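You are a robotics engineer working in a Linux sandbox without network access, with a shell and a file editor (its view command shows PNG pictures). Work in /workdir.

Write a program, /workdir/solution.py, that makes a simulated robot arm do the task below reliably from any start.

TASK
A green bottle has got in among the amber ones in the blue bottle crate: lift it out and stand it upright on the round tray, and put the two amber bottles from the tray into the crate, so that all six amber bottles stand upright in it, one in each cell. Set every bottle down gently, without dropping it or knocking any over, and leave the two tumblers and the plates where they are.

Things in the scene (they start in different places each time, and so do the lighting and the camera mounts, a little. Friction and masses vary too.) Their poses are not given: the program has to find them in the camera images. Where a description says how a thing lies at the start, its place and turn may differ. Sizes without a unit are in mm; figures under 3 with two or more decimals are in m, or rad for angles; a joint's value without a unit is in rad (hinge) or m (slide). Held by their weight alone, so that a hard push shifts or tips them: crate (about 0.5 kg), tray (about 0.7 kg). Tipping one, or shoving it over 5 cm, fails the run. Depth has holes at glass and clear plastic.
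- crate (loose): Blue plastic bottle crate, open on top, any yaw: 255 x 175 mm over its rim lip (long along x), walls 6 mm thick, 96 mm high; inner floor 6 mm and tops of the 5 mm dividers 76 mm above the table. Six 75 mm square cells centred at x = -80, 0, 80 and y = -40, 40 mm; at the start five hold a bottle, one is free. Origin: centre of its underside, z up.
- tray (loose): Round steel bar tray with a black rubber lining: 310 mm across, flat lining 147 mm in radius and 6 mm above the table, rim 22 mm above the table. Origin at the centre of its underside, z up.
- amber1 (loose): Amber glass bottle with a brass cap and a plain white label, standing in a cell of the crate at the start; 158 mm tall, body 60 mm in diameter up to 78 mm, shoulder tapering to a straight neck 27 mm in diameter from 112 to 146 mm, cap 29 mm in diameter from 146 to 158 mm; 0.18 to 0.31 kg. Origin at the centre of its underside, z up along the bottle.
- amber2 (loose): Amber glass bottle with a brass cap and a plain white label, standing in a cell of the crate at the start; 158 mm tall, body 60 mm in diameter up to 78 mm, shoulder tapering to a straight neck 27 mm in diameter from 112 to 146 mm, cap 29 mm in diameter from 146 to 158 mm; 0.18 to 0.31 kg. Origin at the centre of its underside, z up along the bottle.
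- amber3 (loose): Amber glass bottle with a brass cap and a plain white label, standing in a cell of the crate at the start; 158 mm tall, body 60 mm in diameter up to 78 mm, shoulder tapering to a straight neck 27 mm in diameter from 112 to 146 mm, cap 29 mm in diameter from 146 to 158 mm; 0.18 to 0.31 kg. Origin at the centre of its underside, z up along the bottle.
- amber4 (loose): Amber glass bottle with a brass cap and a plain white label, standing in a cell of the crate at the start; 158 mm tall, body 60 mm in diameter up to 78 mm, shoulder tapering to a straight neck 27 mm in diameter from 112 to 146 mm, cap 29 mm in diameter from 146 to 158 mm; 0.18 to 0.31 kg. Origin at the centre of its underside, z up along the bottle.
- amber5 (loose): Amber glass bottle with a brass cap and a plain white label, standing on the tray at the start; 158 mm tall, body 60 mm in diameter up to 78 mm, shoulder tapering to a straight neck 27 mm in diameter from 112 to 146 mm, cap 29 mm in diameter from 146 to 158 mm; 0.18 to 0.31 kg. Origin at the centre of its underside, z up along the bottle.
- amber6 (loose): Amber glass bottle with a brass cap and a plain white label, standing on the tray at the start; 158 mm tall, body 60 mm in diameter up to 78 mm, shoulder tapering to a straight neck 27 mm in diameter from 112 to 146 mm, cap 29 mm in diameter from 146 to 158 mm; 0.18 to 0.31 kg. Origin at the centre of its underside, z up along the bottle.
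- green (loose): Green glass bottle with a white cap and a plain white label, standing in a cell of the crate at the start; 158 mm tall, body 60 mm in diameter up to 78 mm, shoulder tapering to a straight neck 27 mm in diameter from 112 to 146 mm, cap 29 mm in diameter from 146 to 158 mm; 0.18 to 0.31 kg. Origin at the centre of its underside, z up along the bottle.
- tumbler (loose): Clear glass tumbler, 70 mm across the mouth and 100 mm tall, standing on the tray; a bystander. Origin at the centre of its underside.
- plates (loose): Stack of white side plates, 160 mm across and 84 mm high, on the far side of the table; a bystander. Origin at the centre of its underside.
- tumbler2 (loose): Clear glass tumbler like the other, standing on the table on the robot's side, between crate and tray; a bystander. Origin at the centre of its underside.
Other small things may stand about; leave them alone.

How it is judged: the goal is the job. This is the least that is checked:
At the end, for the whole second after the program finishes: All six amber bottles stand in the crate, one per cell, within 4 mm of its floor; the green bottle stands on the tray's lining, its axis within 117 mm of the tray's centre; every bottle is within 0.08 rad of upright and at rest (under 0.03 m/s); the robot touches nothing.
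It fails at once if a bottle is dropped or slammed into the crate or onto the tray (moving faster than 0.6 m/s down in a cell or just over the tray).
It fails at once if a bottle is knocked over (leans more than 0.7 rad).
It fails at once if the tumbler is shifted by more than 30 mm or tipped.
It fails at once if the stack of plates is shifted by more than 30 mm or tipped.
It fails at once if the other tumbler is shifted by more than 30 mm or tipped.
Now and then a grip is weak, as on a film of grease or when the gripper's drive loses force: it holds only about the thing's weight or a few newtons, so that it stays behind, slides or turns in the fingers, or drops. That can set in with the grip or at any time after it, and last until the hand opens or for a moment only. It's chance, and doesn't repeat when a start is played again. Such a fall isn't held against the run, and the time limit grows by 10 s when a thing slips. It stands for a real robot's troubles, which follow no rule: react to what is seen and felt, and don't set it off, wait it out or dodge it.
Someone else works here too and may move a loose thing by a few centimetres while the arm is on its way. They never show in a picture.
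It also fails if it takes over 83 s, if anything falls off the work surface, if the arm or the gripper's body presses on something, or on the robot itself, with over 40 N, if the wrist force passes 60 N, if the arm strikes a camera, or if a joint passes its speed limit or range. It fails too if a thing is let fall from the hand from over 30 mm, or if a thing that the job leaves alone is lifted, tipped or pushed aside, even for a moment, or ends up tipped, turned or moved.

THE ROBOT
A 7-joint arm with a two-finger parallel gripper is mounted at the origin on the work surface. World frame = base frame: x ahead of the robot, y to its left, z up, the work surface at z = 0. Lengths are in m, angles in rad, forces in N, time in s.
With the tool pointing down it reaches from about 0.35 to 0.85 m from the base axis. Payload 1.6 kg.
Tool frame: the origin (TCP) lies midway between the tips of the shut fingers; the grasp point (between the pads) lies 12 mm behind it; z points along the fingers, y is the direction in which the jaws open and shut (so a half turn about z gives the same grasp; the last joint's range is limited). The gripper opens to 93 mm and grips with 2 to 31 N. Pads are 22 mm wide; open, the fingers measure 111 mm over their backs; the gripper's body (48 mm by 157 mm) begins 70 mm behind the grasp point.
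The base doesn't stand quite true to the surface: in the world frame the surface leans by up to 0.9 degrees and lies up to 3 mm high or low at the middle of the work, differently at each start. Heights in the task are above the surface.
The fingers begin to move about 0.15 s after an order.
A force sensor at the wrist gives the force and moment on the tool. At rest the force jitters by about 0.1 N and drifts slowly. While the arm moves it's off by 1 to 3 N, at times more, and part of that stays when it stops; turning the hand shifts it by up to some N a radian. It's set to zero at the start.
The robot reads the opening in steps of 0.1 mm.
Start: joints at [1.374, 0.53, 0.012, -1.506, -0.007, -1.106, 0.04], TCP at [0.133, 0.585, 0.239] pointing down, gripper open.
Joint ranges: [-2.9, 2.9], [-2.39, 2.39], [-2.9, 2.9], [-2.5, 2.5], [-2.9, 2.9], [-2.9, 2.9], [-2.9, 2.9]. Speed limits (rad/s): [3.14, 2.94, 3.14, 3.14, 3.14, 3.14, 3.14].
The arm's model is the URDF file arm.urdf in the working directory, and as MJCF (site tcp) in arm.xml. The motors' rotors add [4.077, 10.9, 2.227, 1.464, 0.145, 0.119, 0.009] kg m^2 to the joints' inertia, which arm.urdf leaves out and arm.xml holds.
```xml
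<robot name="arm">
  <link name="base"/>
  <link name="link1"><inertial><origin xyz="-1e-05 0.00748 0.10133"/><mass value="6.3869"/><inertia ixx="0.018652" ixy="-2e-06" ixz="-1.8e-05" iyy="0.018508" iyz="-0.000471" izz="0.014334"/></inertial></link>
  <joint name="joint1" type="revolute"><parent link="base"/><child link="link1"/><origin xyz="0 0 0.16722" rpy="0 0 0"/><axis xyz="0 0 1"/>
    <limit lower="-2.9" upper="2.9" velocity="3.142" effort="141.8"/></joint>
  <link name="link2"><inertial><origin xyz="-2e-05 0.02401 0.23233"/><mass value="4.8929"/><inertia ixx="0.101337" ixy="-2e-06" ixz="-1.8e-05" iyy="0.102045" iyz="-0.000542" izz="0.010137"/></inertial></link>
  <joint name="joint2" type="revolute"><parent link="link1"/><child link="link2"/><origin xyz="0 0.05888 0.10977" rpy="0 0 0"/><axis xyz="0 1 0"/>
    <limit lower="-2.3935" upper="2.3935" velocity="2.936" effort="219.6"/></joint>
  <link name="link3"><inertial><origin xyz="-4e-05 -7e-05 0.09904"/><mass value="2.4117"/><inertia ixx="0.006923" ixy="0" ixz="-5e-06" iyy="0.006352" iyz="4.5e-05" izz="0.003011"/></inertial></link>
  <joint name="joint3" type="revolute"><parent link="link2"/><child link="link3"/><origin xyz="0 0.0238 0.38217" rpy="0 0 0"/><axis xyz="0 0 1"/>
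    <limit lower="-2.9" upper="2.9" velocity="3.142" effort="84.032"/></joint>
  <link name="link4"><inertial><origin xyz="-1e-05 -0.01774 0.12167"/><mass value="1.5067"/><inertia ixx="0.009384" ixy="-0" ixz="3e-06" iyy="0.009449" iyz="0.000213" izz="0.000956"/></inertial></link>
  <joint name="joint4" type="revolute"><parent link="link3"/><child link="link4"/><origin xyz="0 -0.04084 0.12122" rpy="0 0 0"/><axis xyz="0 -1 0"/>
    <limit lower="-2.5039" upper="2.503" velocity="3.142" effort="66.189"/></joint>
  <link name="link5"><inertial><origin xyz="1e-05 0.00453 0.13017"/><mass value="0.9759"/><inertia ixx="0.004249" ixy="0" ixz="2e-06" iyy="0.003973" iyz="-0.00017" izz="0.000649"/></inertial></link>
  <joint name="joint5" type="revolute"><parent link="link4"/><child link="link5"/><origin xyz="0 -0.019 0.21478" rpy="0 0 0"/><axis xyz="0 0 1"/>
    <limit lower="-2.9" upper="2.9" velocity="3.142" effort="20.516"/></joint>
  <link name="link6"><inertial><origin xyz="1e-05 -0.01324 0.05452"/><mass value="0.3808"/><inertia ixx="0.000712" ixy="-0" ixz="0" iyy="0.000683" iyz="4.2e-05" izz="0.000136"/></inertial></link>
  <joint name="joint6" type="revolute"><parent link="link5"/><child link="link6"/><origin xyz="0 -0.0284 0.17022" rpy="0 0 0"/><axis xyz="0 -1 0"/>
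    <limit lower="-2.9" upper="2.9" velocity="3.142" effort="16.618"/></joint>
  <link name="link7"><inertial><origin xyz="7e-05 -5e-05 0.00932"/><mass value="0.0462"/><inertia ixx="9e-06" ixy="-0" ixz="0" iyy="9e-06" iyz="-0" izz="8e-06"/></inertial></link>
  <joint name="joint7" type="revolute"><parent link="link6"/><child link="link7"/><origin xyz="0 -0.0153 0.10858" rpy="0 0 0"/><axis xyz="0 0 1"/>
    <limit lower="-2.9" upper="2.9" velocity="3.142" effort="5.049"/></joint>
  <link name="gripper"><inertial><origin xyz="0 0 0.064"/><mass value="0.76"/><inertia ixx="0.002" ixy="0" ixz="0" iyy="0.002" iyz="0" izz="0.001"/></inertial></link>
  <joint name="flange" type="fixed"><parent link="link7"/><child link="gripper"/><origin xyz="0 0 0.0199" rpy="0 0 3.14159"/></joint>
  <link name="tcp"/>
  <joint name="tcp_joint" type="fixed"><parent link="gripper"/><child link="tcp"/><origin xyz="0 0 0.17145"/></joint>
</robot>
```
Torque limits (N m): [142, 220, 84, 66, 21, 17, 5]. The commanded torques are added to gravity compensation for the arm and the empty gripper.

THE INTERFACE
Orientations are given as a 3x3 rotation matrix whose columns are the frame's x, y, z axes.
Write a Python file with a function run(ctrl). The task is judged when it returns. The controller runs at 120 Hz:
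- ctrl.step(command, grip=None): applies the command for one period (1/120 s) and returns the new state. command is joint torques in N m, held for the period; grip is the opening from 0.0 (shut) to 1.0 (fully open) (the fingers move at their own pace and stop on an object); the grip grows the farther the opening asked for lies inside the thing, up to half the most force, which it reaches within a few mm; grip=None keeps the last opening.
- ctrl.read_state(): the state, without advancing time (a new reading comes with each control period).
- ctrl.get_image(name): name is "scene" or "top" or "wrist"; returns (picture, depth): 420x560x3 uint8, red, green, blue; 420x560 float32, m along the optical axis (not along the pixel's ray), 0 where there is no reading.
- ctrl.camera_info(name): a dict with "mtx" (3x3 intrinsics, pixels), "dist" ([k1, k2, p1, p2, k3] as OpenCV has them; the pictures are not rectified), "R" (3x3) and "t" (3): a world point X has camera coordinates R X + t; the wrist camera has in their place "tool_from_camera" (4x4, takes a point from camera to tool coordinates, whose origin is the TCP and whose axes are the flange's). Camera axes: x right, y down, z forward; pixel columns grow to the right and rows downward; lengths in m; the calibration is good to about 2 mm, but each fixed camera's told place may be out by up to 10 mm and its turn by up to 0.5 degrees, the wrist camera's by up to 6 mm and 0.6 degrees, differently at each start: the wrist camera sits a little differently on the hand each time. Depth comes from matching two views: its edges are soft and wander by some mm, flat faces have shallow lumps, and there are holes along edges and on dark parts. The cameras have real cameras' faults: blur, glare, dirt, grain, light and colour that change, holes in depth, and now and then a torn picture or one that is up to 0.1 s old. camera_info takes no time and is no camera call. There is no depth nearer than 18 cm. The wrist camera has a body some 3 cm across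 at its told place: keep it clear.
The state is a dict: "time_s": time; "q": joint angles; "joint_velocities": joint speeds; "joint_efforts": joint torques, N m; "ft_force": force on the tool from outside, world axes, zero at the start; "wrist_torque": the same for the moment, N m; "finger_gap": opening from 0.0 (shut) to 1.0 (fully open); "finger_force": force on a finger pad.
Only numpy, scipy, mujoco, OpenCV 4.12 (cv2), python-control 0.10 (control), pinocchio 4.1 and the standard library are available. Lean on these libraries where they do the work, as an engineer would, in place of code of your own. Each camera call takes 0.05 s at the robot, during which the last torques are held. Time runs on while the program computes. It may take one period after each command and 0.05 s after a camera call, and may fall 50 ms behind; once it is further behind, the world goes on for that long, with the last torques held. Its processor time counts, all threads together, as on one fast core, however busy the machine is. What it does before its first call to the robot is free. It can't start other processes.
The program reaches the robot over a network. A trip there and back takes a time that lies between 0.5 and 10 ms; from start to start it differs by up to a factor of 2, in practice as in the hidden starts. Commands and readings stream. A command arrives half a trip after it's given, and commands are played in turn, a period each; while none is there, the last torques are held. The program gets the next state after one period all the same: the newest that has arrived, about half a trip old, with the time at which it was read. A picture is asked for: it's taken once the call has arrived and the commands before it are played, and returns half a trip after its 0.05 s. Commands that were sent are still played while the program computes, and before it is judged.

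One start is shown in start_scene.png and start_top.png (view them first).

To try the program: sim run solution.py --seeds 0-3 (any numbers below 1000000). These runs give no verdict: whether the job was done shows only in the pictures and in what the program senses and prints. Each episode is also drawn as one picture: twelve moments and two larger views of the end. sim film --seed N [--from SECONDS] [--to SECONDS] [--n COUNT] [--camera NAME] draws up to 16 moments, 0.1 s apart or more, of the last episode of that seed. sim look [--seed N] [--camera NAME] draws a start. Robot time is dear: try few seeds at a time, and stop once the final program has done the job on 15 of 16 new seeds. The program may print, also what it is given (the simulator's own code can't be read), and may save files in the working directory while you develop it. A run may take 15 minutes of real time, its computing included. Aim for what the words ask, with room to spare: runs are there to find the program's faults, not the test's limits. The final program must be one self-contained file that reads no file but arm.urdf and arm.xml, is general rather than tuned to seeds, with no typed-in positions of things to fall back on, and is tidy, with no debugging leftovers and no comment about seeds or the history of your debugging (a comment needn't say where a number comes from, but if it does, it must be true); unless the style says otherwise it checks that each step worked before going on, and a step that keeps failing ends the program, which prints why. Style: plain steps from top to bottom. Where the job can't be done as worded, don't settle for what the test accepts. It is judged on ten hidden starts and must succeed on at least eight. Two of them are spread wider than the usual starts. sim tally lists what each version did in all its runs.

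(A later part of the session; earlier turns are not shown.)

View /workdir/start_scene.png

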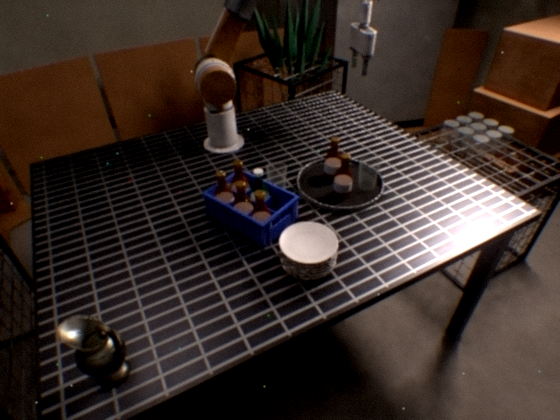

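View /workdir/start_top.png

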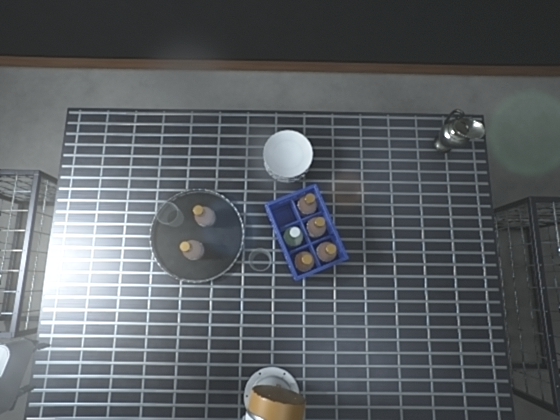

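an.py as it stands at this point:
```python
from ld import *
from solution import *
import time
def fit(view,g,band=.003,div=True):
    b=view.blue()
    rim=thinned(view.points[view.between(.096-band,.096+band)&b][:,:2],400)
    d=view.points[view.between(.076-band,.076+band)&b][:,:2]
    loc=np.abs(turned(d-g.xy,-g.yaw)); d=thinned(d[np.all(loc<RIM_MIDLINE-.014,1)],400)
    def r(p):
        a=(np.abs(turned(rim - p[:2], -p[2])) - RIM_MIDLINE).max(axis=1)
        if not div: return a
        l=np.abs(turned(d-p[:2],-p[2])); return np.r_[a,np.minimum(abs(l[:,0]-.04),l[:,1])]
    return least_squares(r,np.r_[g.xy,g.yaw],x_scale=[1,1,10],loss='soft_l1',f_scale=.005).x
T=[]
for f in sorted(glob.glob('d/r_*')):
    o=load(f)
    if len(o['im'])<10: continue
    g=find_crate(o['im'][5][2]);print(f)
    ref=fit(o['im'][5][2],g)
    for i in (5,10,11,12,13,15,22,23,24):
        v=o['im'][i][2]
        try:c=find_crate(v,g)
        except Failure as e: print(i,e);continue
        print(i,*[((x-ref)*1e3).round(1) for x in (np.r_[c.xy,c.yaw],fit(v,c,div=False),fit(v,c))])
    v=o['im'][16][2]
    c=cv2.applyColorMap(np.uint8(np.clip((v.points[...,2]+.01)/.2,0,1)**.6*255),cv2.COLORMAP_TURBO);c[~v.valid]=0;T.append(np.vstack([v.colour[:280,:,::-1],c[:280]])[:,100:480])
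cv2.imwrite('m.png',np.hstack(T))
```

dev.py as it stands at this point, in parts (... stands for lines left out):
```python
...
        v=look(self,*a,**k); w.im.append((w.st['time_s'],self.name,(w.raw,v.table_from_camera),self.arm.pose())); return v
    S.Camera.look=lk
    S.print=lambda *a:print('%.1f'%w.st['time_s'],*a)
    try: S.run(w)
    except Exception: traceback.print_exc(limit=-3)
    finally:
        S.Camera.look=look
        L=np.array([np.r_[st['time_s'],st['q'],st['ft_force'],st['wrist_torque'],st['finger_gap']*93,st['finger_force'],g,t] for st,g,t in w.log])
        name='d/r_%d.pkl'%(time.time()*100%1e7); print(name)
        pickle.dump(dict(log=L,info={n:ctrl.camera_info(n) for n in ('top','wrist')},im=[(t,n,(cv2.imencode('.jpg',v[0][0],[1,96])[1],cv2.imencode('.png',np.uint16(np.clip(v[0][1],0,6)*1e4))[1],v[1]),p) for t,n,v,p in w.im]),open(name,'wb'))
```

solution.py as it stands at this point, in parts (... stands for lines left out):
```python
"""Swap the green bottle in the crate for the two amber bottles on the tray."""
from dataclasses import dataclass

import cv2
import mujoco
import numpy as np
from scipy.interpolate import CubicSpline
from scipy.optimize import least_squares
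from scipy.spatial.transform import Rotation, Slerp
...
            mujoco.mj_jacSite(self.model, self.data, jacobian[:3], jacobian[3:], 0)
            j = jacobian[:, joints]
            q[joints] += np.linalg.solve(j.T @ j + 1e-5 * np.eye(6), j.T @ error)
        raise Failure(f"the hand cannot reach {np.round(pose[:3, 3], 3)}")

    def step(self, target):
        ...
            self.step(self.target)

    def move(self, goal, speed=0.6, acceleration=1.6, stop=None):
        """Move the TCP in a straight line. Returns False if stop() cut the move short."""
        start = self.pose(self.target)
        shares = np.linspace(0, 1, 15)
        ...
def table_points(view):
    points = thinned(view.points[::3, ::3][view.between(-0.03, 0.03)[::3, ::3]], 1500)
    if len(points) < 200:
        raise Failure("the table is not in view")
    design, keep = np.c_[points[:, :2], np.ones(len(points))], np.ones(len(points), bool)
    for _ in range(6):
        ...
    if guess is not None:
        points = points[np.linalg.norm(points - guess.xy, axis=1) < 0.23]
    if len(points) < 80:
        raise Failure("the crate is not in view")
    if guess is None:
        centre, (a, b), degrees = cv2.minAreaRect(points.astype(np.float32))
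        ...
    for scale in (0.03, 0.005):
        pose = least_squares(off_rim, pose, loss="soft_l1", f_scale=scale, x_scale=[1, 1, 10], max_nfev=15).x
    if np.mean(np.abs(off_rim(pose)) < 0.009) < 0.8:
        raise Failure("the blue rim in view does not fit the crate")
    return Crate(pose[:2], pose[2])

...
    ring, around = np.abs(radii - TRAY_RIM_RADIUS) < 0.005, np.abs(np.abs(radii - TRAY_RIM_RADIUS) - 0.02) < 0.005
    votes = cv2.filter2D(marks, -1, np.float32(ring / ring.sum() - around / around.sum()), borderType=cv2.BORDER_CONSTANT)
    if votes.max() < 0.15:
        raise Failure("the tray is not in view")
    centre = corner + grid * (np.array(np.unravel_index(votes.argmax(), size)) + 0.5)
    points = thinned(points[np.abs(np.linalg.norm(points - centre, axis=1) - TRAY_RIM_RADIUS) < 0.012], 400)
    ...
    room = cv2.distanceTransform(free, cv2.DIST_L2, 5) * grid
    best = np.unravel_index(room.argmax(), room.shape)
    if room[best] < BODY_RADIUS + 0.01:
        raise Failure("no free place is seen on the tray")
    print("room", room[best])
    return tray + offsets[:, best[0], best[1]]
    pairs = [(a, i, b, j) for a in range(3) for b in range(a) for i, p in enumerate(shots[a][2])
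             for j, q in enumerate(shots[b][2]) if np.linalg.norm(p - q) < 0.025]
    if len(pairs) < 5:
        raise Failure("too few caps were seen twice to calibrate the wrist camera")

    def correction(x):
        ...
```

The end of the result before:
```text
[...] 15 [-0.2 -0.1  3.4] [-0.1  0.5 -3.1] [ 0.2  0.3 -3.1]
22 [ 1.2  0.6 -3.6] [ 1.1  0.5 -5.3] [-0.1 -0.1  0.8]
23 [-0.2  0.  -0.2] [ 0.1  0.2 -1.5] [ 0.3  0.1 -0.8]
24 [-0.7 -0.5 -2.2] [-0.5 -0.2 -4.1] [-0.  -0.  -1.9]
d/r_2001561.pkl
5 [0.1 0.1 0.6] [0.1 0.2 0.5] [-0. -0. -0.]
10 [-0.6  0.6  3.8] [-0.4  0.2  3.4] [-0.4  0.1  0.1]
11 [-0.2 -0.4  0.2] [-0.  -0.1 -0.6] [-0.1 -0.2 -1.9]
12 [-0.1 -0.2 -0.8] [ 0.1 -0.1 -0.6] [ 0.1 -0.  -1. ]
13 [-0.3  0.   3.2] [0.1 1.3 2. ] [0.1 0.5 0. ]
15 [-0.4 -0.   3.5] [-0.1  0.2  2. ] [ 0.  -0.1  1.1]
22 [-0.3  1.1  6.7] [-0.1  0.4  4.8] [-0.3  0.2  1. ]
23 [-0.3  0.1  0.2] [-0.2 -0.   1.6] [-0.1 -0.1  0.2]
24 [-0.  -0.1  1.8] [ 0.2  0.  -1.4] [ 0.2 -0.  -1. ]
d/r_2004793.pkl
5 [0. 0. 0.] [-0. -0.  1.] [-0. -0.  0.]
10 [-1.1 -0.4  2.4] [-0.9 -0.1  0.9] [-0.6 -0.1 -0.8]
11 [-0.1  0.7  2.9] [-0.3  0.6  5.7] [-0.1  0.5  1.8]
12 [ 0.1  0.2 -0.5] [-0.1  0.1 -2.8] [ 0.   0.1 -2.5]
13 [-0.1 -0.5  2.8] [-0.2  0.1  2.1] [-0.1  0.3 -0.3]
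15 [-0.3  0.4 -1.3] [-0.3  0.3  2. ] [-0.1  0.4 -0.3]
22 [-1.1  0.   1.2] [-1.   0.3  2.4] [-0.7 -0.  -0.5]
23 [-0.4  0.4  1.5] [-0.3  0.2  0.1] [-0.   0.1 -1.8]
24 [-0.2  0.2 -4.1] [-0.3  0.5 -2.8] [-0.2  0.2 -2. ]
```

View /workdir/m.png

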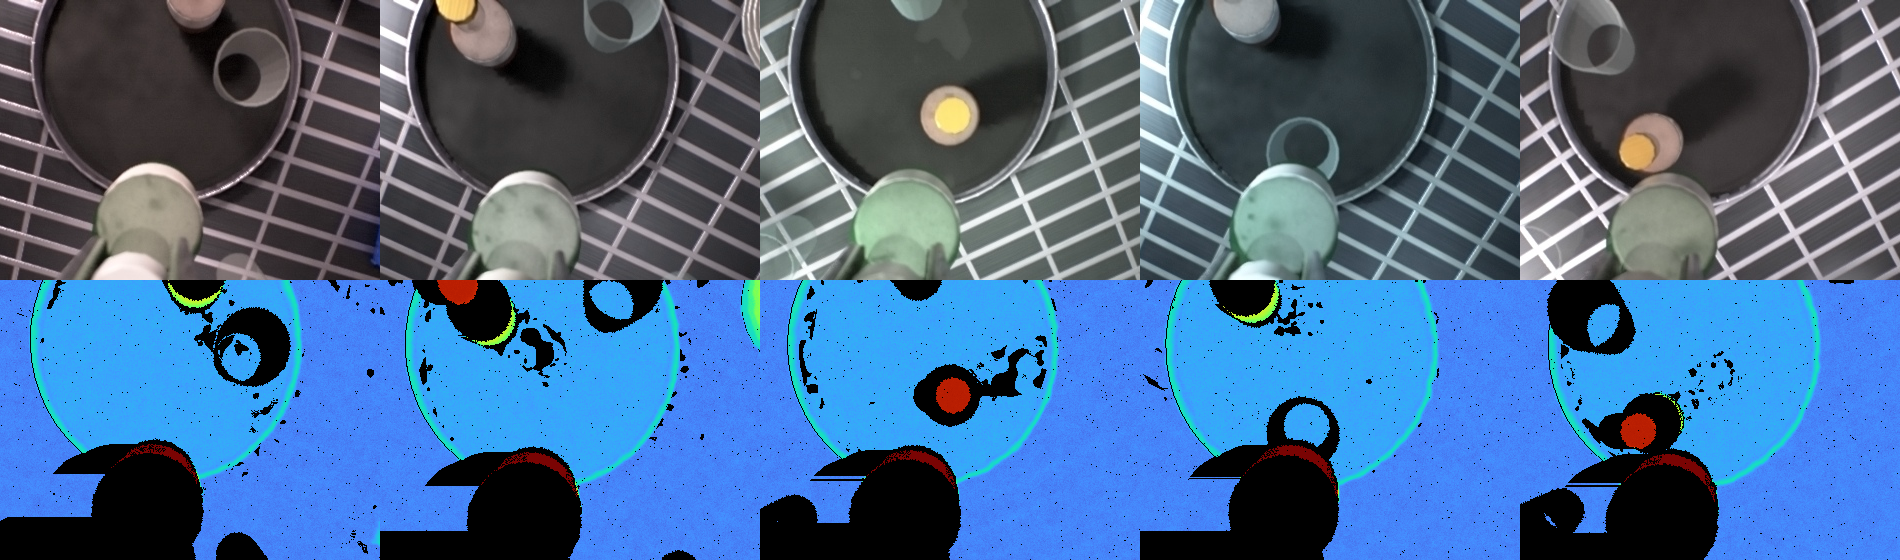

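```bash
cd /workdir; cat > solution.py <<'E'
"""Swap the green bottle in the crate for the two amber bottles on the tray.

The top camera gives a first idea of where crate and tray are. Everything exact
is measured with the wrist camera, which is first calibrated on the bottle caps.
Bottles are carried by the neck, just under the cap, and set down by touch.
Positions are in the table frame: z is the height above the work surface.
"""
from dataclasses import dataclass

import cv2
import mujoco
import numpy as np
from scipy.interpolate import CubicSpline
from scipy.optimize import least_squares
from scipy.spatial.transform import Rotation, Slerp

DT = 1 / 120
FULL_OPENING = 0.093

# The things. FLOOR is the height of both the crate's floor and the tray's lining.
FLOOR = 0.006
BOTTLE_HEIGHT = 0.158
BODY_RADIUS = 0.030
CAP_RADIUS = 0.0145
LABEL_TOP = 0.063
CRATE_HEIGHT = 0.096
DIVIDER_HEIGHT = 0.076
RIM_MIDLINE = np.array([0.1225, 0.0825])
CELLS = np.array([(x, y) for x in (-0.08, 0, 0.08) for y in (-0.04, 0.04)])
TRAY_RIM_RADIUS = 0.151
TRAY_GOAL_RADIUS = 0.117

# Heights of the TCP.
SURVEY_Z = 0.35  # the wrist camera sees a whole crate
TRAVEL_Z = 0.315  # a carried bottle clears the caps of the others
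CLOSE_Z = 0.24  # a carried bottle clears the crate's rim; caps are still in depth range
GRIP_Z = FLOOR + 0.121  # the pads are on the neck, just under the cap

APPROACH_OPENING = 0.058
PIVOT = 0.018  # a loosely held bottle swings about a point this far behind the TCP
FIRM_GRIP = 8.0
BUMP_FORCE = 8.0
TOUCH_FORCE = 3.0
CARRY = dict(speed=0.5, acceleration=0.9)
GENTLE = dict(speed=0.25, acceleration=0.45)


class Failure(Exception):
    """One try at a step did not work."""


class GiveUp(Exception):
    """A step keeps failing."""


# ---------------------------------------------------------------- geometry

def transform(rotation, position):
    result = np.eye(4)
    result[:3, :3], result[:3, 3] = rotation, position
    return result


def apply(matrix, points):
    return points @ matrix[:3, :3].T + matrix[:3, 3]


def distance(a, b):
    return np.linalg.norm(a - b, axis=-1)


def heading(angle):
    return np.array([np.cos(angle), np.sin(angle)])


def bearing(xy):
    return np.arctan2(xy[1], xy[0])


def turned(xy, angle):
    c, s = heading(angle)
    return xy @ np.array([[c, s], [-s, c]])


def hand_pose(xy, z, yaw, pitch=0.0):
    """Fingers down with the camera's side towards yaw; pitch swings the fingers that way."""
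    rotation = Rotation.from_euler("ZXY", [yaw, np.pi, pitch]).as_matrix()
    return transform(rotation, [xy[0], xy[1], z])


def holding_pose(xy, z, lean=0.0):
    """The hand pose that makes a bottle leaning in the fingers hang upright over xy."""
    yaw = bearing(xy)
    return hand_pose(xy - PIVOT * np.sin(lean) * heading(yaw), z, yaw, -lean)


def plane_frame(plane):
    """A frame lying in the plane z = plane[0] x + plane[1] y + plane[2]."""
    return transform(Rotation.from_rotvec([plane[1], -plane[0], 0]).as_matrix(), [0, 0, plane[2]])


# ---------------------------------------------------------------- arm

class Arm:
    """Computed-torque control of straight tool moves, and the gripper."""

    FRICTION = np.array([1.7, 2.0, 0.8, 0.9, 0.24, 0.19, 0.055])
    VISCOSITY = np.array([1.3, 0.8, 0.6, 0.5, 0.11, 0.11, 0.12])
    WRIST_STIFFNESS = np.array([0, 0, 0, 0, 20, 20, 6.0])
    WRIST_DAMPING = np.array([0, 0, 0, 0, 0.5, 0.5, 0.05])
    MAX_TORQUE = 0.9 * np.array([142, 220, 84, 66, 21, 17, 5])
    BANDWIDTH = 22.0
    JOINT_SPEED = 2.0
    JOINT_ACCELERATION = 8.0
    IK_JOINTS = [0, 1, 3, 4, 5, 6]  # the redundant third joint stays where it is

    def __init__(self, ctrl, model):
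        self.ctrl, self.model, self.data = ctrl, model, mujoco.MjData(model)
        self.state = ctrl.read_state()
        self.target = np.array(self.state["q"])
        self.velocity = np.zeros(7)
        self.integral = np.zeros(7)
        self.force = np.zeros(3)
        self.opening = FULL_OPENING
        self.base_from_table = np.eye(4)

    @property
    def gap(self):
        return self.state["finger_gap"] * FULL_OPENING

    @property
    def height(self):
        return self.pose()[2, 3]

    @property
    def holding(self):
        return self.opening == 0 and 0.022 < self.gap < 0.034

    def forward(self, q):
        self.data.qpos[:] = q
        mujoco.mj_kinematics(self.model, self.data)
        return transform(self.data.site_xmat[0].reshape(3, 3), self.data.site_xpos[0])

    def pose(self, q=None):
        return np.linalg.inv(self.base_from_table) @ self.forward(self.state["q"] if q is None else q)

    def inverse(self, pose, q):
        goal, q = self.base_from_table @ pose, q.copy()
        jacobian = np.zeros((6, 7))
        for _ in range(30):
            now = self.forward(q)
            error = np.r_[goal[:3, 3] - now[:3, 3], cv2.Rodrigues(goal[:3, :3] @ now[:3, :3].T)[0].ravel()]
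            if np.abs(error).max() < 2e-5:
                if np.all(np.abs(q) < self.model.jnt_range[:, 1] - 0.05):
                    return q
                break
            mujoco.mj_comPos(self.model, self.data)
            mujoco.mj_jacSite(self.model, self.data, jacobian[:3], jacobian[3:], 0)
            j = jacobian[:, self.IK_JOINTS]
            q[self.IK_JOINTS] += np.linalg.solve(j.T @ j + 1e-5 * np.eye(6), j.T @ error)
        raise Failure(f"the hand cannot reach {np.round(pose[:3, 3], 3)}")

    def step(self, target):
        velocity = (target - self.target) / DT
        acceleration = (velocity - self.velocity) / DT
        error = self.target - self.state["q"]
        speed_error = self.velocity - self.state["joint_velocities"]
        self.data.qpos[:], self.data.qvel[:] = self.state["q"], velocity
        mujoco.mj_forward(self.model, self.data)
        inertia = np.zeros((7, 7))
        mujoco.mj_fullM(self.model, self.data, inertia)
        spring = inertia @ error * self.BANDWIDTH ** 2 + self.WRIST_STIFFNESS * error
        damper = inertia @ speed_error * 1.7 * self.BANDWIDTH + self.WRIST_DAMPING * speed_error
        self.integral = np.clip(self.integral + 3 * DT * spring, -0.05 * self.MAX_TORQUE, 0.05 * self.MAX_TORQUE)
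        friction = self.FRICTION * np.tanh(velocity / 0.02) + self.VISCOSITY * velocity
        torque = inertia @ acceleration + self.data.qfrc_bias + friction + spring + damper + self.integral
        self.target, self.velocity = target, velocity
        self.state = self.ctrl.step(np.clip(torque, -self.MAX_TORQUE, self.MAX_TORQUE), self.opening / FULL_OPENING)
        self.force += 0.35 * (self.state["ft_force"] - self.force)

    def hold(self, seconds):
        for _ in range(round(seconds / DT)):
            self.step(self.target)

    def move(self, goal, speed=0.7, acceleration=1.8, stop=None):
        """Move the TCP in a straight line. Returns False if stop() cut the move short."""
        self.hold(2 * DT)
        start = self.pose(self.target)
        offset = goal[:3, 3] - start[:3, 3]
        shares = np.linspace(0, 1, 15)
        rotations = Slerp([0, 1], Rotation.from_matrix([start[:3, :3], goal[:3, :3]]))(shares).as_matrix()
        knots = [self.target]
        for share, rotation in zip(shares[1:], rotations[1:]):
            knots.append(self.inverse(transform(rotation, start[:3, 3] + share * offset), knots[-1]))
        path = CubicSpline(shares, knots)
        length, sweep = np.linalg.norm(offset), np.abs(path(shares, 1)).max()
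        if sweep < 5e-4:
            return True
        # A minimum-jerk move peaks at 1.875 L/T in speed and 5.8 L/T^2 in acceleration.
        reach = max(length, 0.15 * Rotation.from_matrix(goal[:3, :3] @ start[:3, :3].T).magnitude())
        duration = max(0.3, 1.875 * length / speed, np.sqrt(5.8 * reach / acceleration),
                       1.875 * sweep / self.JOINT_SPEED, np.sqrt(5.8 * sweep / self.JOINT_ACCELERATION))
        phase, rate, braking_time = 0.0, 1.0, None
        while phase < 1 and rate > 0:
            if braking_time is None and stop is not None and stop():
                braking_time = 0.015 + 0.15 * np.abs(self.velocity).max()
            if braking_time is not None:
                rate = max(0.0, rate - DT / braking_time)
            phase = min(1.0, phase + rate * DT / duration)
            self.step(path(phase ** 3 * (10 - 15 * phase + 6 * phase ** 2)))
        return braking_time is None

    def move_to_height(self, z, **options):
        goal = self.pose(self.target)
        goal[2, 3] = z
        return self.move(goal, **options)

    def force_changes(self, limit):
        """A stop condition: the wrist force differs from what it is now."""
        rest = self.force.copy()
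        return lambda: distance(self.force, rest) > limit

    def set_opening(self, opening):
        self.opening = opening
        self.hold(0.25)
        for _ in range(30):
            before = self.gap
            self.hold(0.05)
            if abs(self.gap - before) < 0.0003:
                return


# ---------------------------------------------------------------- seeing

@dataclass
class View:
    """A picture with a table-frame point for each pixel that has depth."""
    colour: np.ndarray
    points: np.ndarray
    valid: np.ndarray
    table_from_camera: np.ndarray

    def between(self, low, high):
        return self.valid & (self.points[..., 2] > low) & (self.points[..., 2] < high)

    def layer(self, height, margin, blue):
        """The xy of the points near a height that are, or are not, blue."""
        mask = self.between(height - margin, height + margin)
        r, g, b = self.colour[mask].T
        return self.points[mask][((b > 1.25 * r + 4) & (b > 1.15 * g)) == blue, :2]


class Camera:
    def __init__(self, arm, name):
        self.arm, self.name = arm, name
        info = arm.ctrl.camera_info(name)
        self.on_hand = "tool_from_camera" in info
        if self.on_hand:
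            self.mount = np.array(info["tool_from_camera"])
        else:
            self.mount = np.linalg.inv(transform(info["R"], info["t"]))
        pixels = np.dstack(np.meshgrid(np.arange(560), np.arange(420))).astype(np.float32)
        rays = cv2.undistortPoints(pixels.reshape(-1, 1, 2), np.array(info["mtx"]), np.array(info["dist"]))
        self.rays = np.dstack([rays.reshape(pixels.shape), np.ones(pixels.shape[:2], np.float32)])

    def look(self):
        self.arm.hold(0.17)  # even a stale picture then shows the arm at rest
        colour, depth = self.arm.ctrl.get_image(self.name)
        self.arm.hold(2 * DT)
        placed = self.arm.pose() @ self.mount if self.on_hand else self.mount
        return View(colour, cv2.transform(self.rays * depth[..., None], placed[:3]), depth > 0, placed)


@dataclass
class Cap:
    xy: np.ndarray
    height: float
    warmth: float  # about zero for the white cap, clearly positive for brass
    whole: bool


@dataclass
class Crate:
    xy: np.ndarray
    yaw: float

    @property
    def cells(self):
        return self.xy + turned(CELLS, self.yaw)

    def folded(self, xy):
        """Crate coordinates of points, mirrored into the first quadrant."""
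        return np.abs(turned(xy - self.xy, -self.yaw))

    def off_rim(self, xy):
        return (self.folded(xy) - RIM_MIDLINE).max(axis=1)

    def off_dividers(self, xy):
        return np.abs(self.folded(xy) - [0.04, 0]).min(axis=1)


def thinned(points, count):
    return points[::max(1, len(points) // count)].astype(float)


def nearest(caps, xy, within):
    close = [cap for cap in caps if distance(cap.xy, xy) < within]
    return min(close, key=lambda cap: distance(cap.xy, xy), default=None)


def find_table(view):
    """Points on the work surface and the plane through them."""
    points = thinned(view.points[::3, ::3][view.between(-0.03, 0.03)[::3, ::3]], 1500)
    if len(points) < 200:
        raise Failure("the table is not in view")
    design, keep = np.c_[points[:, :2], np.ones(len(points))], np.ones(len(points), bool)
    for _ in range(6):
        plane = np.linalg.lstsq(design[keep], points[keep, 2], rcond=None)[0]
        misses = np.abs(points[:, 2] - design @ plane)
        keep = misses < 3 * np.median(misses)
    return points[keep], plane


def find_caps(view):
    """The caps of standing bottles: small discs at a bottle's height."""
    mask = view.between(BOTTLE_HEIGHT - 0.013, BOTTLE_HEIGHT + 0.03)
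    joined = cv2.morphologyEx(mask.astype(np.uint8), cv2.MORPH_CLOSE, np.ones((7, 7), np.uint8))
    _, labels, boxes, _ = cv2.connectedComponentsWithStats(joined)
    caps = []
    for label, (x, y, w, h, area) in enumerate(boxes):
        if label == 0 or area < 25:
            continue
        box = np.s_[y:y + h, x:x + w]
        inside = (labels[box] == label) & mask[box]
        points, colours = view.points[box][inside], view.colour[box][inside]
        height = np.median(points[:, 2])
        top = np.abs(points[:, 2] - height) < 0.005
        if top.sum() < 15:
            continue
        outline = cv2.moments(cv2.convexHull(points[top, :2] / np.float32(CAP_RADIUS)))
        share = outline["m00"] / np.pi
        if 0.25 < share < 1.6:
            red, _, blue = np.median(colours[top], axis=0)
            centre = CAP_RADIUS * np.array([outline["m10"], outline["m01"]]) / outline["m00"]
            caps.append(Cap(centre, height, (red - blue) / (red + blue + 1), 0.82 < share < 1.15))
    return caps


def guess_crate(view):
    """A rough crate pose: the box round the main cluster of blue points at rim height."""
    rim = view.layer(CRATE_HEIGHT, 0.008, blue=True)
    if len(rim) >= 60:
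        rim = rim[distance(rim, np.median(rim, axis=0)) < 0.21]
    if len(rim) < 60:
        raise Failure("the crate is not in view")
    centre, (a, b), degrees = cv2.minAreaRect(rim)
    return Crate(np.array(centre), np.radians(degrees) + (np.pi / 2 if b > a else 0))


def fit_crate(view, crate):
    """Fit the crate's rim, then rim and dividers together, starting from an earlier pose."""
    def refined(misses, scale):
        x = least_squares(lambda x: misses(Crate(x[:2], x[2])), np.r_[crate.xy, crate.yaw],
                          loss="soft_l1", f_scale=scale, x_scale=[1, 1, 10], max_nfev=15).x
        return Crate(x[:2], x[2])

    rim = thinned(view.layer(CRATE_HEIGHT, 0.005, blue=True), 400)
    rim = rim[crate.off_rim(rim) < 0.07]
    if len(rim) < 60:
        raise Failure("the crate is not in view")
    crate = refined(lambda c: c.off_rim(rim), 0.015)
    dividers = view.layer(DIVIDER_HEIGHT, 0.004, blue=True)
    dividers = thinned(dividers[crate.off_rim(dividers) < -0.014], 400)
    crate = refined(lambda c: np.r_[c.off_rim(rim), c.off_dividers(dividers)], 0.005)
    if np.mean(np.abs(crate.off_rim(rim)) < 0.009) < 0.8:
        raise Failure("the blue rim in view does not fit the crate")
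    return crate


def find_tray(view):
    """The tray's centre: vote for a ring at the height of its rim, then fit the circle."""
    grid, corner, size = 0.005, np.array([0.1, -0.7]), (180, 280)
    points = view.layer(0.0205, 0.0075, blue=False)
    index = ((points - corner) / grid).astype(int)
    index = index[np.all((index >= 0) & (index < size), axis=1)]
    marks = np.zeros(size, np.float32)
    marks[index[:, 0], index[:, 1]] = 1
    off_ring = np.abs(np.hypot(*np.mgrid[-38:39, -38:39]) * grid - TRAY_RIM_RADIUS)
    ring, beside = off_ring < 0.005, np.abs(off_ring - 0.02) < 0.005
    kernel = np.float32(ring / ring.sum() - beside / beside.sum())
    votes = cv2.filter2D(marks, -1, kernel, borderType=cv2.BORDER_CONSTANT)
    if votes.max() < 0.15:
        raise Failure("the tray is not in view")
    centre = corner + grid * (np.array(np.unravel_index(votes.argmax(), size)) + 0.5)
    rim = thinned(points[np.abs(distance(points, centre) - TRAY_RIM_RADIUS) < 0.012], 400)
    return least_squares(lambda c: distance(rim, c) - TRAY_RIM_RADIUS, centre, max_nfev=8).x


def find_free_spot(view, tray):
    """The middle of the widest patch of bare lining. Glass has no depth, so large holes count as taken."""
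    grid, half = 0.003, 55
    points = view.points[view.between(FLOOR - 0.005, FLOOR + 0.005)][:, :2]
    index = np.round((points - tray) / grid).astype(int) + half
    index = index[np.all((index >= 0) & (index <= 2 * half), axis=1)]
    offsets = grid * np.mgrid[-half:half + 1, -half:half + 1].transpose(1, 2, 0)
    lining = distance(offsets, 0) < 0.14
    unseen = lining.astype(np.uint8)
    unseen[index[:, 0], index[:, 1]] = 0
    _, labels, boxes, _ = cv2.connectedComponentsWithStats(unseen, connectivity=4)
    taken = (unseen > 0) & (boxes[labels, cv2.CC_STAT_AREA] * grid ** 2 > 0.03 ** 2)
    room = grid * cv2.distanceTransform(np.uint8(lining & ~taken), cv2.DIST_L2, 5)
    best = np.unravel_index(room.argmax(), room.shape)
    if room[best] < BODY_RADIUS + 0.012:
        raise Failure("no free place is seen on the tray")
    return tray + offsets[best]


def find_label(view, hand):
    """How far the held bottle has swung (rad) and slid (m) in the fingers, or None if its label is not seen."""
    near = view.points[view.between(hand[2, 3] - 0.13, hand[2, 3] - 0.035)]
    x, y, z = apply(np.linalg.inv(hand), near).T
    front = (np.abs(y) < 0.02) & (x > 0) & (x < 0.055) & (z < GRIP_Z - FLOOR - 0.01)
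    if front.sum() < 40:
        return None
    x, y, z = x[front], y[front], z[front]
    lean = np.median((x - np.sqrt(BODY_RADIUS ** 2 - y ** 2)) / (z + PIVOT))
    slide = np.percentile(z + lean * x, 2) - (GRIP_Z - FLOOR - LABEL_TOP)
    return lean, np.clip(slide, 0, 0.02)


# ---------------------------------------------------------------- the job

class Job:
    """The steps of the job. Each one checks its result, and can be tried again after a Failure."""

    def __init__(self, ctrl, model):
        self.arm = Arm(ctrl, model)
        self.top, self.wrist = Camera(self.arm, "top"), Camera(self.arm, "wrist")
        self.crate = self.tray = None
        self.contents = None  # "amber", "green" or None for each cell
        self.brass_warmth = None  # caps warmer than this are brass

    def kind(self, cap):
        return cap and ("amber" if cap.warmth > self.brass_warmth else "green")

    def rise(self):
        """Go straight up until the hand, and what it holds, clears the bottles."""
        holding = self.arm.holding
        if not holding and self.arm.opening == 0:
            self.arm.set_opening(APPROACH_OPENING)
        clear = TRAVEL_Z if holding else CLOSE_Z
        if self.arm.height < clear - 0.01:
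            self.arm.move_to_height(clear, **(GENTLE if holding else {}))

    def look_at(self, xy, z=SURVEY_Z, back=0.045, turn=0.0, pitch=0.0):
        """Take a wrist picture with the TCP held back from xy, as the camera sits ahead of it."""
        self.rise()
        yaw = bearing(xy) + turn
        self.arm.move(hand_pose(xy - back * heading(yaw), z, yaw, pitch), **(CARRY if self.arm.holding else {}))
        return self.wrist.look()

    def survey_crate(self):
        view = self.look_at(self.crate.xy)
        self.crate = fit_crate(view, self.crate)
        caps = find_caps(view)
        return [nearest(caps, cell, 0.03) for cell in self.crate.cells]

    def survey_tray(self):
        view = self.look_at(self.tray)
        self.tray = find_tray(view)
        return [cap for cap in find_caps(view) if distance(cap.xy, self.tray) < TRAY_RIM_RADIUS]

    def update_contents(self):
        self.contents = [self.kind(cap) for cap in self.survey_crate()]

    def locate(self):
        """Find crate and tray roughly with the top camera."""
        self.top.mount = np.linalg.inv(plane_frame(find_table(self.top.look())[1])) @ self.top.mount
        view = self.top.look()
        self.crate, self.tray = guess_crate(view), find_tray(view)

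    def calibrate(self):
        """Find the wrist camera's mount and the table plane that make three views of the crate agree."""
        shots = []
        for turn, pitch, back in ((1.1, 0, 0.045), (0, 0.35, 0.1), (-1.1, 0, 0.045)):
            view = self.look_at(self.crate.xy, TRAVEL_Z, back, turn, pitch)
            tops = np.array([[*cap.xy, cap.height] for cap in find_caps(view) if cap.whole]).reshape(-1, 3)
            shots.append((view.table_from_camera, tops, thinned(find_table(view)[0], 60)))
        pairs = [(a, i, b, j) for a in range(3) for b in range(a)
                 for i, p in enumerate(shots[a][1]) for j, q in enumerate(shots[b][1]) if distance(p, q) < 0.025]
        if len(pairs) < 5:
            raise Failure("too few caps were seen twice")

        def correction(x):
            return transform(cv2.Rodrigues(x[:3])[0], x[3:6])

        def misses(x):
            shifts = [placed @ correction(x) @ np.linalg.inv(placed) for placed, _, _ in shots]
            tops = [apply(shift, shot[1]) for shift, shot in zip(shifts, shots)]
            table = np.vstack([apply(shift, shot[2]) for shift, shot in zip(shifts, shots)])
            return (np.array([tops[a][i] - tops[b][j] for a, i, b, j in pairs]),
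                    table[:, 2] - table[:, :2] @ x[6:8] - x[8])

        def residuals(x):
            cap_misses, table_misses = misses(x)
            return np.r_[cap_misses.ravel() / 0.0006, table_misses / 0.002, x[:3] / 0.008, x[3:6] / 0.004]

        x = least_squares(residuals, np.zeros(9), loss="soft_l1", x_scale=0.005, max_nfev=12).x
        if np.percentile(distance(misses(x)[0], 0), 80) > 0.002 or np.abs(x[3:6]).max() > 0.01:
            raise Failure("the views disagree")
        self.wrist.mount = self.wrist.mount @ correction(x)
        self.arm.base_from_table = plane_frame(x[6:])

    def identify(self):
        """Tell the green bottle from the amber ones by its white cap."""
        caps = self.survey_crate()
        warmths = sorted(cap.warmth for cap in caps if cap)
        if len(warmths) != 5 or warmths[1] - warmths[0] < 0.08:
            raise Failure("the crate does not show one white cap and four brass ones")
        self.brass_warmth = warmths[0] + 0.4 * (warmths[1] - warmths[0])
        self.contents = [self.kind(cap) for cap in caps]

    def pick(self, xy):
        """Lift the bottle standing near xy to travel height."""
        arm = self.arm
        arm.opening = APPROACH_OPENING
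        for attempt in range(4):
            cap = nearest(find_caps(self.look_at(xy, CLOSE_Z, back=0.012)), xy, 0.06)
            if cap is not None:
                shift, xy = distance(cap.xy, xy), cap.xy
                if shift < 0.003 and (cap.whole or attempt > 0):
                    break
        else:
            raise Failure("the bottle is not where it was seen")
        arm.move(holding_pose(xy, FLOOR + BOTTLE_HEIGHT + 0.015))
        if not arm.move_to_height(GRIP_Z + cap.height - FLOOR - BOTTLE_HEIGHT, speed=0.13, stop=arm.force_changes(BUMP_FORCE)):
            raise Failure("the fingers met something on the way down")
        arm.set_opening(0)
        if not arm.holding:
            raise Failure("the fingers did not close on a neck")
        if arm.state["finger_force"] < FIRM_GRIP:
            arm.set_opening(APPROACH_OPENING)
            raise Failure("the grip is weak")
        snagged = arm.force_changes(2 * BUMP_FORCE)
        if not arm.move_to_height(TRAVEL_Z, stop=lambda: snagged() or not arm.holding, **GENTLE):
            if arm.holding:
                self.lower_and_release(0.0)
            raise Failure("the bottle did not come up")

    def set_down(self, xy, check_target):
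        """Stand the held bottle at xy. check_target(view) raises a Failure if the place has moved."""
        arm, lean, slide = self.arm, 0.0, 0.0
        for z in (TRAVEL_Z, CLOSE_Z):
            for _ in range(4):
                if not arm.move(holding_pose(xy, z, lean), stop=arm.force_changes(BUMP_FORCE), **GENTLE):
                    raise Failure("the bottle met something above its place")
                view = self.wrist.look()
                if not arm.holding:
                    raise Failure("the bottle slipped out of the fingers")
                check_target(view)
                if nearest(find_caps(view), xy, 2 * BODY_RADIUS):
                    raise Failure("another bottle stands in the way")
                previous = lean
                lean, slide = find_label(view, arm.pose()) or (lean, slide)
                if z == TRAVEL_Z or abs(lean - previous) < 0.015:
                    break
            else:
                raise Failure("the bottle keeps swinging in the fingers")
        self.lower_and_release(slide)

    def lower_and_release(self, slide):
        """Lower the held bottle until it is felt to stand, let go and rise."""
        arm = self.arm
        arm.move_to_height(GRIP_Z + slide + 0.005, speed=0.13, stop=arm.force_changes(BUMP_FORCE))
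        if arm.height > GRIP_Z + slide + 0.015:
            raise Failure("the bottle met something on the way down")
        arm.hold(0.1)
        arm.move_to_height(GRIP_Z - 0.005, speed=0.018, stop=arm.force_changes(TOUCH_FORCE))
        arm.set_opening(APPROACH_OPENING)
        self.rise()

    def check_crate_unmoved(self, view):
        rim = view.layer(CRATE_HEIGHT, 0.003, blue=True)
        if len(rim) > 100 and np.mean(np.abs(self.crate.off_rim(rim)) < 0.008) < 0.8:
            raise Failure("the crate has moved")

    def check_tray_unmoved(self, view):
        if distance(find_tray(view), self.tray) > 0.008:
            raise Failure("the tray has moved")

    def stow_amber(self, count):
        """Bring an amber bottle from the tray, so that count of them stand in the crate."""
        if self.contents is None:
            self.update_contents()
        if self.contents.count("amber") >= count:
            return
        free = [cell for cell, kind in enumerate(self.contents) if kind is None]
        if not self.arm.holding:
            ambers = [cap for cap in self.survey_tray() if self.kind(cap) == "amber"]
            if not ambers or not free:
                self.contents = None
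                raise Failure("no amber bottle stands on the tray, or no cell is free")
            self.pick(max(ambers, key=lambda cap: cap.warmth).xy)
        try:
            self.crate = fit_crate(self.look_at(self.crate.xy, TRAVEL_Z, back=0.06), self.crate)
            self.set_down(self.crate.cells[free[0]], self.check_crate_unmoved)
        finally:
            if not self.arm.holding:
                self.contents = None
        self.update_contents()
        if self.contents.count("amber") < count:
            self.contents = None
            raise Failure("the amber bottle is not seen in the crate")

    def move_green(self):
        """Bring the green bottle from the crate to a free place on the tray."""
        if not self.arm.holding:
            green = [cap for cap in self.survey_crate() if self.kind(cap) == "green"]
            if green:
                self.pick(min(green, key=lambda cap: cap.warmth).xy)
        if self.arm.holding:
            view = self.look_at(self.tray, SURVEY_Z, back=0.075)
            self.tray = find_tray(view)
            self.set_down(find_free_spot(view, self.tray), self.check_tray_unmoved)
        self.check_green()
        self.contents = [None if kind == "green" else kind for kind in self.contents]

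    def check_green(self):
        if not any(self.kind(cap) == "green" and distance(cap.xy, self.tray) < TRAY_GOAL_RADIUS
                   for cap in self.survey_tray()):
            raise Failure("the green bottle is not seen standing on the tray")


def do(description, step, *arguments, tries=5):
    for _ in range(tries):
        try:
            return step(*arguments)
        except Failure as failure:
            print(f"{description}: {failure}")
    raise GiveUp(f"{description} failed {tries} times")


MODEL = mujoco.MjModel.from_xml_path("arm.xml")
MODEL.opt.gravity[:] = 0  # the robot compensates gravity itself


def run(ctrl):
    job = Job(ctrl, MODEL)
    try:
        do("finding crate and tray", job.locate)
        do("calibrating the wrist camera", job.calibrate, tries=3)
        do("telling the bottles apart", job.identify)
        do("stowing the first amber bottle", job.stow_amber, 5)
        do("moving the green bottle", job.move_green)
        do("stowing the second amber bottle", job.stow_amber, 6)
        do("checking the tray", job.check_green)
        print("Done: six amber bottles stand in the crate and the green one on the tray.")
    except GiveUp as reason:
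        print(f"Stopped: {reason}.")
    job.arm.hold(0.2)
E
python - <<'E'
s=open('dev.py').read()
s=s.replace("    try: S.run(w)","""    fl=S.find_label; ffs=S.find_free_spot; lr=S.Job.lower_and_release; uc=S.Job.survey_crate; pk=S.Job.pick
    def f1(*a):
        r=fl(*a); S.print('  label',r and np.round(np.array(r)*1e3,1),'ff %.1f gap %.1f'%(w.st['finger_force'],w.st['finger_gap']*93)); return r
    def f2(v,t):
        r=ffs(v,t); S.print('  spot',r-t); return r
    def f3(self,sl):
        n=len(w.log); lr(self,sl); k=[i for i in range(n,len(w.log)) if w.log[i][1]>0][0]
        S.print('  released at %.1f'%(1e3*(self.arm.pose(w.log[k][0]['q'])[2,3]-S.GRIP_Z)),w.log[k][0]['ft_force'].round(1))
    def f4(self):
        r=uc(self); S.print('  crate',self.crate.xy,'%.3f'%self.crate.yaw,[c and (round(c.warmth,2),round(1e3*S.distance(c.xy,x),1),round(1e3*float(c.height),1)) for c,x in zip(r,self.crate.cells)]); return r
    S.find_label=f1;S.find_free_spot=f2;S.Job.lower_and_release=f3;S.Job.survey_crate=f4
    try: S.run(w)""")
s=s.replace("S.Camera.look=look\n","S.Camera.look=look;S.find_label=fl;S.find_free_spot=ffs;S.Job.lower_and_release=lr;S.Job.survey_crate=uc\n")
open('dev.py','w').write(s)
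E
mkdir d/old; mv d/r_* d/old; sim run dev.py --seeds 6-11
```

```text
seed 6: ran (39.3 s, 0.14 s of it while the program computed)
  peaks (forces smoothed over 0.04 s; joint_speed as a share of its limit): {'wrist_N': 3.51, 'joint_speed': 0.64}
  printed:
    7.3   crate [0.5126 0.2353] 2.355 [None, (0.35, 3.5, 163.5), (0.37, 3.1, 163.8), (0.24, 4.1, 163.6), (-0.01, 2.6, 163.7), (0.32, 3.3, 163.6)]
    16.2   label [0.8 0.3] ff 15.5 gap 27.7
    17.4 stowing the first amber bottle: another bottle stands in the way
    21.2   label [1.4 0.1] ff 15.5 gap 27.7
    22.5 stowing the first amber bottle: another bottle stands in the way
    26.3   label [1.3 0.3] ff 15.5 gap 27.7
    27.5 stowing the first amber bottle: another bottle stands in the way
    31.3   label [-0.1  0.3] ff 15.5 gap 27.7
    32.6 stowing the first amber bottle: another bottle stands in the way
    36.4   label [1.4 0.5] ff 15.5 gap 27.7
    37.7 stowing the first amber bottle: another bottle stands in the way
    37.7 Stopped: stowing the first amber bottle failed 5 times.
    d/r_2044527.pkl
seed 7: ran (40.56 s, 0.13 s of it while the program computed)
  peaks (forces smoothed over 0.04 s; joint_speed as a share of its limit): {'wrist_N': 2.72, 'joint_speed': 0.64}
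  printed:
    8.2   crate [ 0.594  -0.2311] 1.418 [None, (0.24, 1.5, 163.6), (0.29, 1.0, 163.8), (-0.06, 0.6, 163.5), (0.27, 1.3, 163.5), (0.26, 0.9, 163.6)]
    17.6   label [-0.4  0. ] ff 15.5 gap 27.7
    18.8 stowing the first amber bottle: another bottle stands in the way
    22.6   label [-2.3  0.2] ff 15.5 gap 27.7
    23.8 stowing the first amber bottle: another bottle stands in the way
    27.6   label [-1.1  0. ] ff 15.5 gap 27.7
    28.9 stowing the first amber bottle: another bottle stands in the way
    32.6   label [-1.2  0. ] ff 15.5 gap 27.7
    33.9 stowing the first amber bottle: another bottle stands in the way
    37.7   label [-2.6  0. ] ff 15.5 gap 27.7
    38.9 stowing the first amber bottle: another bottle stands in the way
    38.9 Stopped: stowing the first amber bottle failed 5 times.
    d/r_2044627.pkl
seed 8: ran (37.89 s, 0.13 s of it while the program computed)
  peaks (forces smoothed over 0.04 s; joint_speed as a share of its limit): {'wrist_N': 3.14, 'joint_speed': 0.64}
  printed:
    7.4   crate [0.5098 0.2013] 1.814 [(0.4, 1.2, 163.3), (0.4, 2.3, 163.6), (0.4, 3.1, 163.8), (0.02, 2.6, 163.7), (0.34, 1.1, 163.2), None]
    16.5   label [-0.8  0.1] ff 15.5 gap 27.7
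    17.8 stowing the first amber bottle: another bottle stands in the way
    21.1   label [-1.4  0.1] ff 15.5 gap 27.7
    22.4 stowing the first amber bottle: another bottle stands in the way
    25.8   label [-0.6  0.1] ff 15.5 gap 27.7
    27.0 stowing the first amber bottle: another bottle stands in the way
    30.4   label [-0.8  0.1] ff 15.5 gap 27.7
    31.6 stowing the first amber bottle: another bottle stands in the way
    35.0   label [0.7 0.3] ff 15.5 gap 27.7
    36.3 stowing the first amber bottle: another bottle stands in the way
    36.3 Stopped: stowing the first amber bottle failed 5 times.
    d/r_2044182.pkl
seed 9: ran (36.77 s, 0.12 s of it while the program computed)
  peaks (forces smoothed over 0.04 s; joint_speed as a share of its limit): {'wrist_N': 3.08, 'joint_speed': 0.64}
  printed:
    8.8   crate [ 0.4415 -0.3165] 1.744 [(0.36, 1.0, 163.8), (0.34, 3.5, 163.8), (0.35, 4.0, 163.8), (0.33, 2.3, 163.9), (0.01, 0.7, 163.9), None]
    18.1   label [-2.7  0.2] ff 15.5 gap 27.7
    19.3 stowing the first amber bottle: another bottle stands in the way
    22.1   label [-3.3  0.3] ff 15.5 gap 27.7
    23.3 stowing the first amber bottle: another bottle stands in the way
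    26.0   label [-2.9  0.1] ff 15.5 gap 27.7
    27.2 stowing the first amber bottle: another bottle stands in the way
    29.9   label [-2.3  0.4] ff 15.5 gap 27.7
    31.2 stowing the first amber bottle: another bottle stands in the way
    33.9   label [-2.1  0.2] ff 15.5 gap 27.7
    35.1 stowing the first amber bottle: another bottle stands in the way
    35.1 Stopped: stowing the first amber bottle failed 5 times.
    d/r_2044273.pkl
seed 10: ran (36.55 s, 0.12 s of it while the program computed)
  peaks (forces smoothed over 0.04 s; joint_speed as a share of its limit): {'wrist_N': 3.26, 'joint_speed': 0.64}
  printed:
    7.1   crate [0.5024 0.2986] 0.943 [None, (0.41, 2.0, 163.6), (0.01, 1.5, 163.7), (0.39, 2.9, 163.7), (0.38, 3.4, 163.5), (0.29, 4.2, 163.5)]
    16.2   label [-4.3  0.4] ff 15.5 gap 27.7
    17.4 stowing the first amber bottle: another bottle stands in the way
    20.6   label [-5.7  0.6] ff 15.5 gap 27.7
    21.8 stowing the first amber bottle: another bottle stands in the way
    24.9   label [-3.8  0.4] ff 15.5 gap 27.7
    26.2 stowing the first amber bottle: another bottle stands in the way
    29.3   label [-4.2  0.6] ff 15.5 gap 27.7
    30.6 stowing the first amber bottle: another bottle stands in the way
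    33.7   label [-5.4  0.8] ff 15.5 gap 27.7
    34.9 stowing the first amber bottle: another bottle stands in the way
    34.9 Stopped: stowing the first amber bottle failed 5 times.
    d/r_2047361.pkl
seed 11: ran (10.12 s, 0.05 s of it while the program computed)
  peaks (forces smoothed over 0.04 s; joint_speed as a share of its limit): {'wrist_N': 1.26, 'joint_speed': 0.64}
  printed:
    7.5 telling the bottles apart: the blue rim in view does not fit the crate
    7.8 telling the bottles apart: the blue rim in view does not fit the crate
    8.0 telling the bottles apart: the blue rim in view does not fit the crate
    8.3 telling the bottles apart: the blue rim in view does not fit the crate
    8.6 telling the bottles apart: the blue rim in view does not fit the crate
    8.6 Stopped: telling the bottles apart failed 5 times.
    d/r_2045400.pkl
seed 6 drawn, picture: /workdir/pics/film_17_6.png
seed 7 drawn, picture: /workdir/pics/film_17_7.png
seed 8 drawn, picture: /workdir/pics/film_17_8.png
seed 9 drawn, picture: /workdir/pics/film_17_9.png
seed 10 drawn, picture: /workdir/pics/film_17_10.png
seed 11 drawn, picture: /workdir/pics/film_17_11.png
6 run
```

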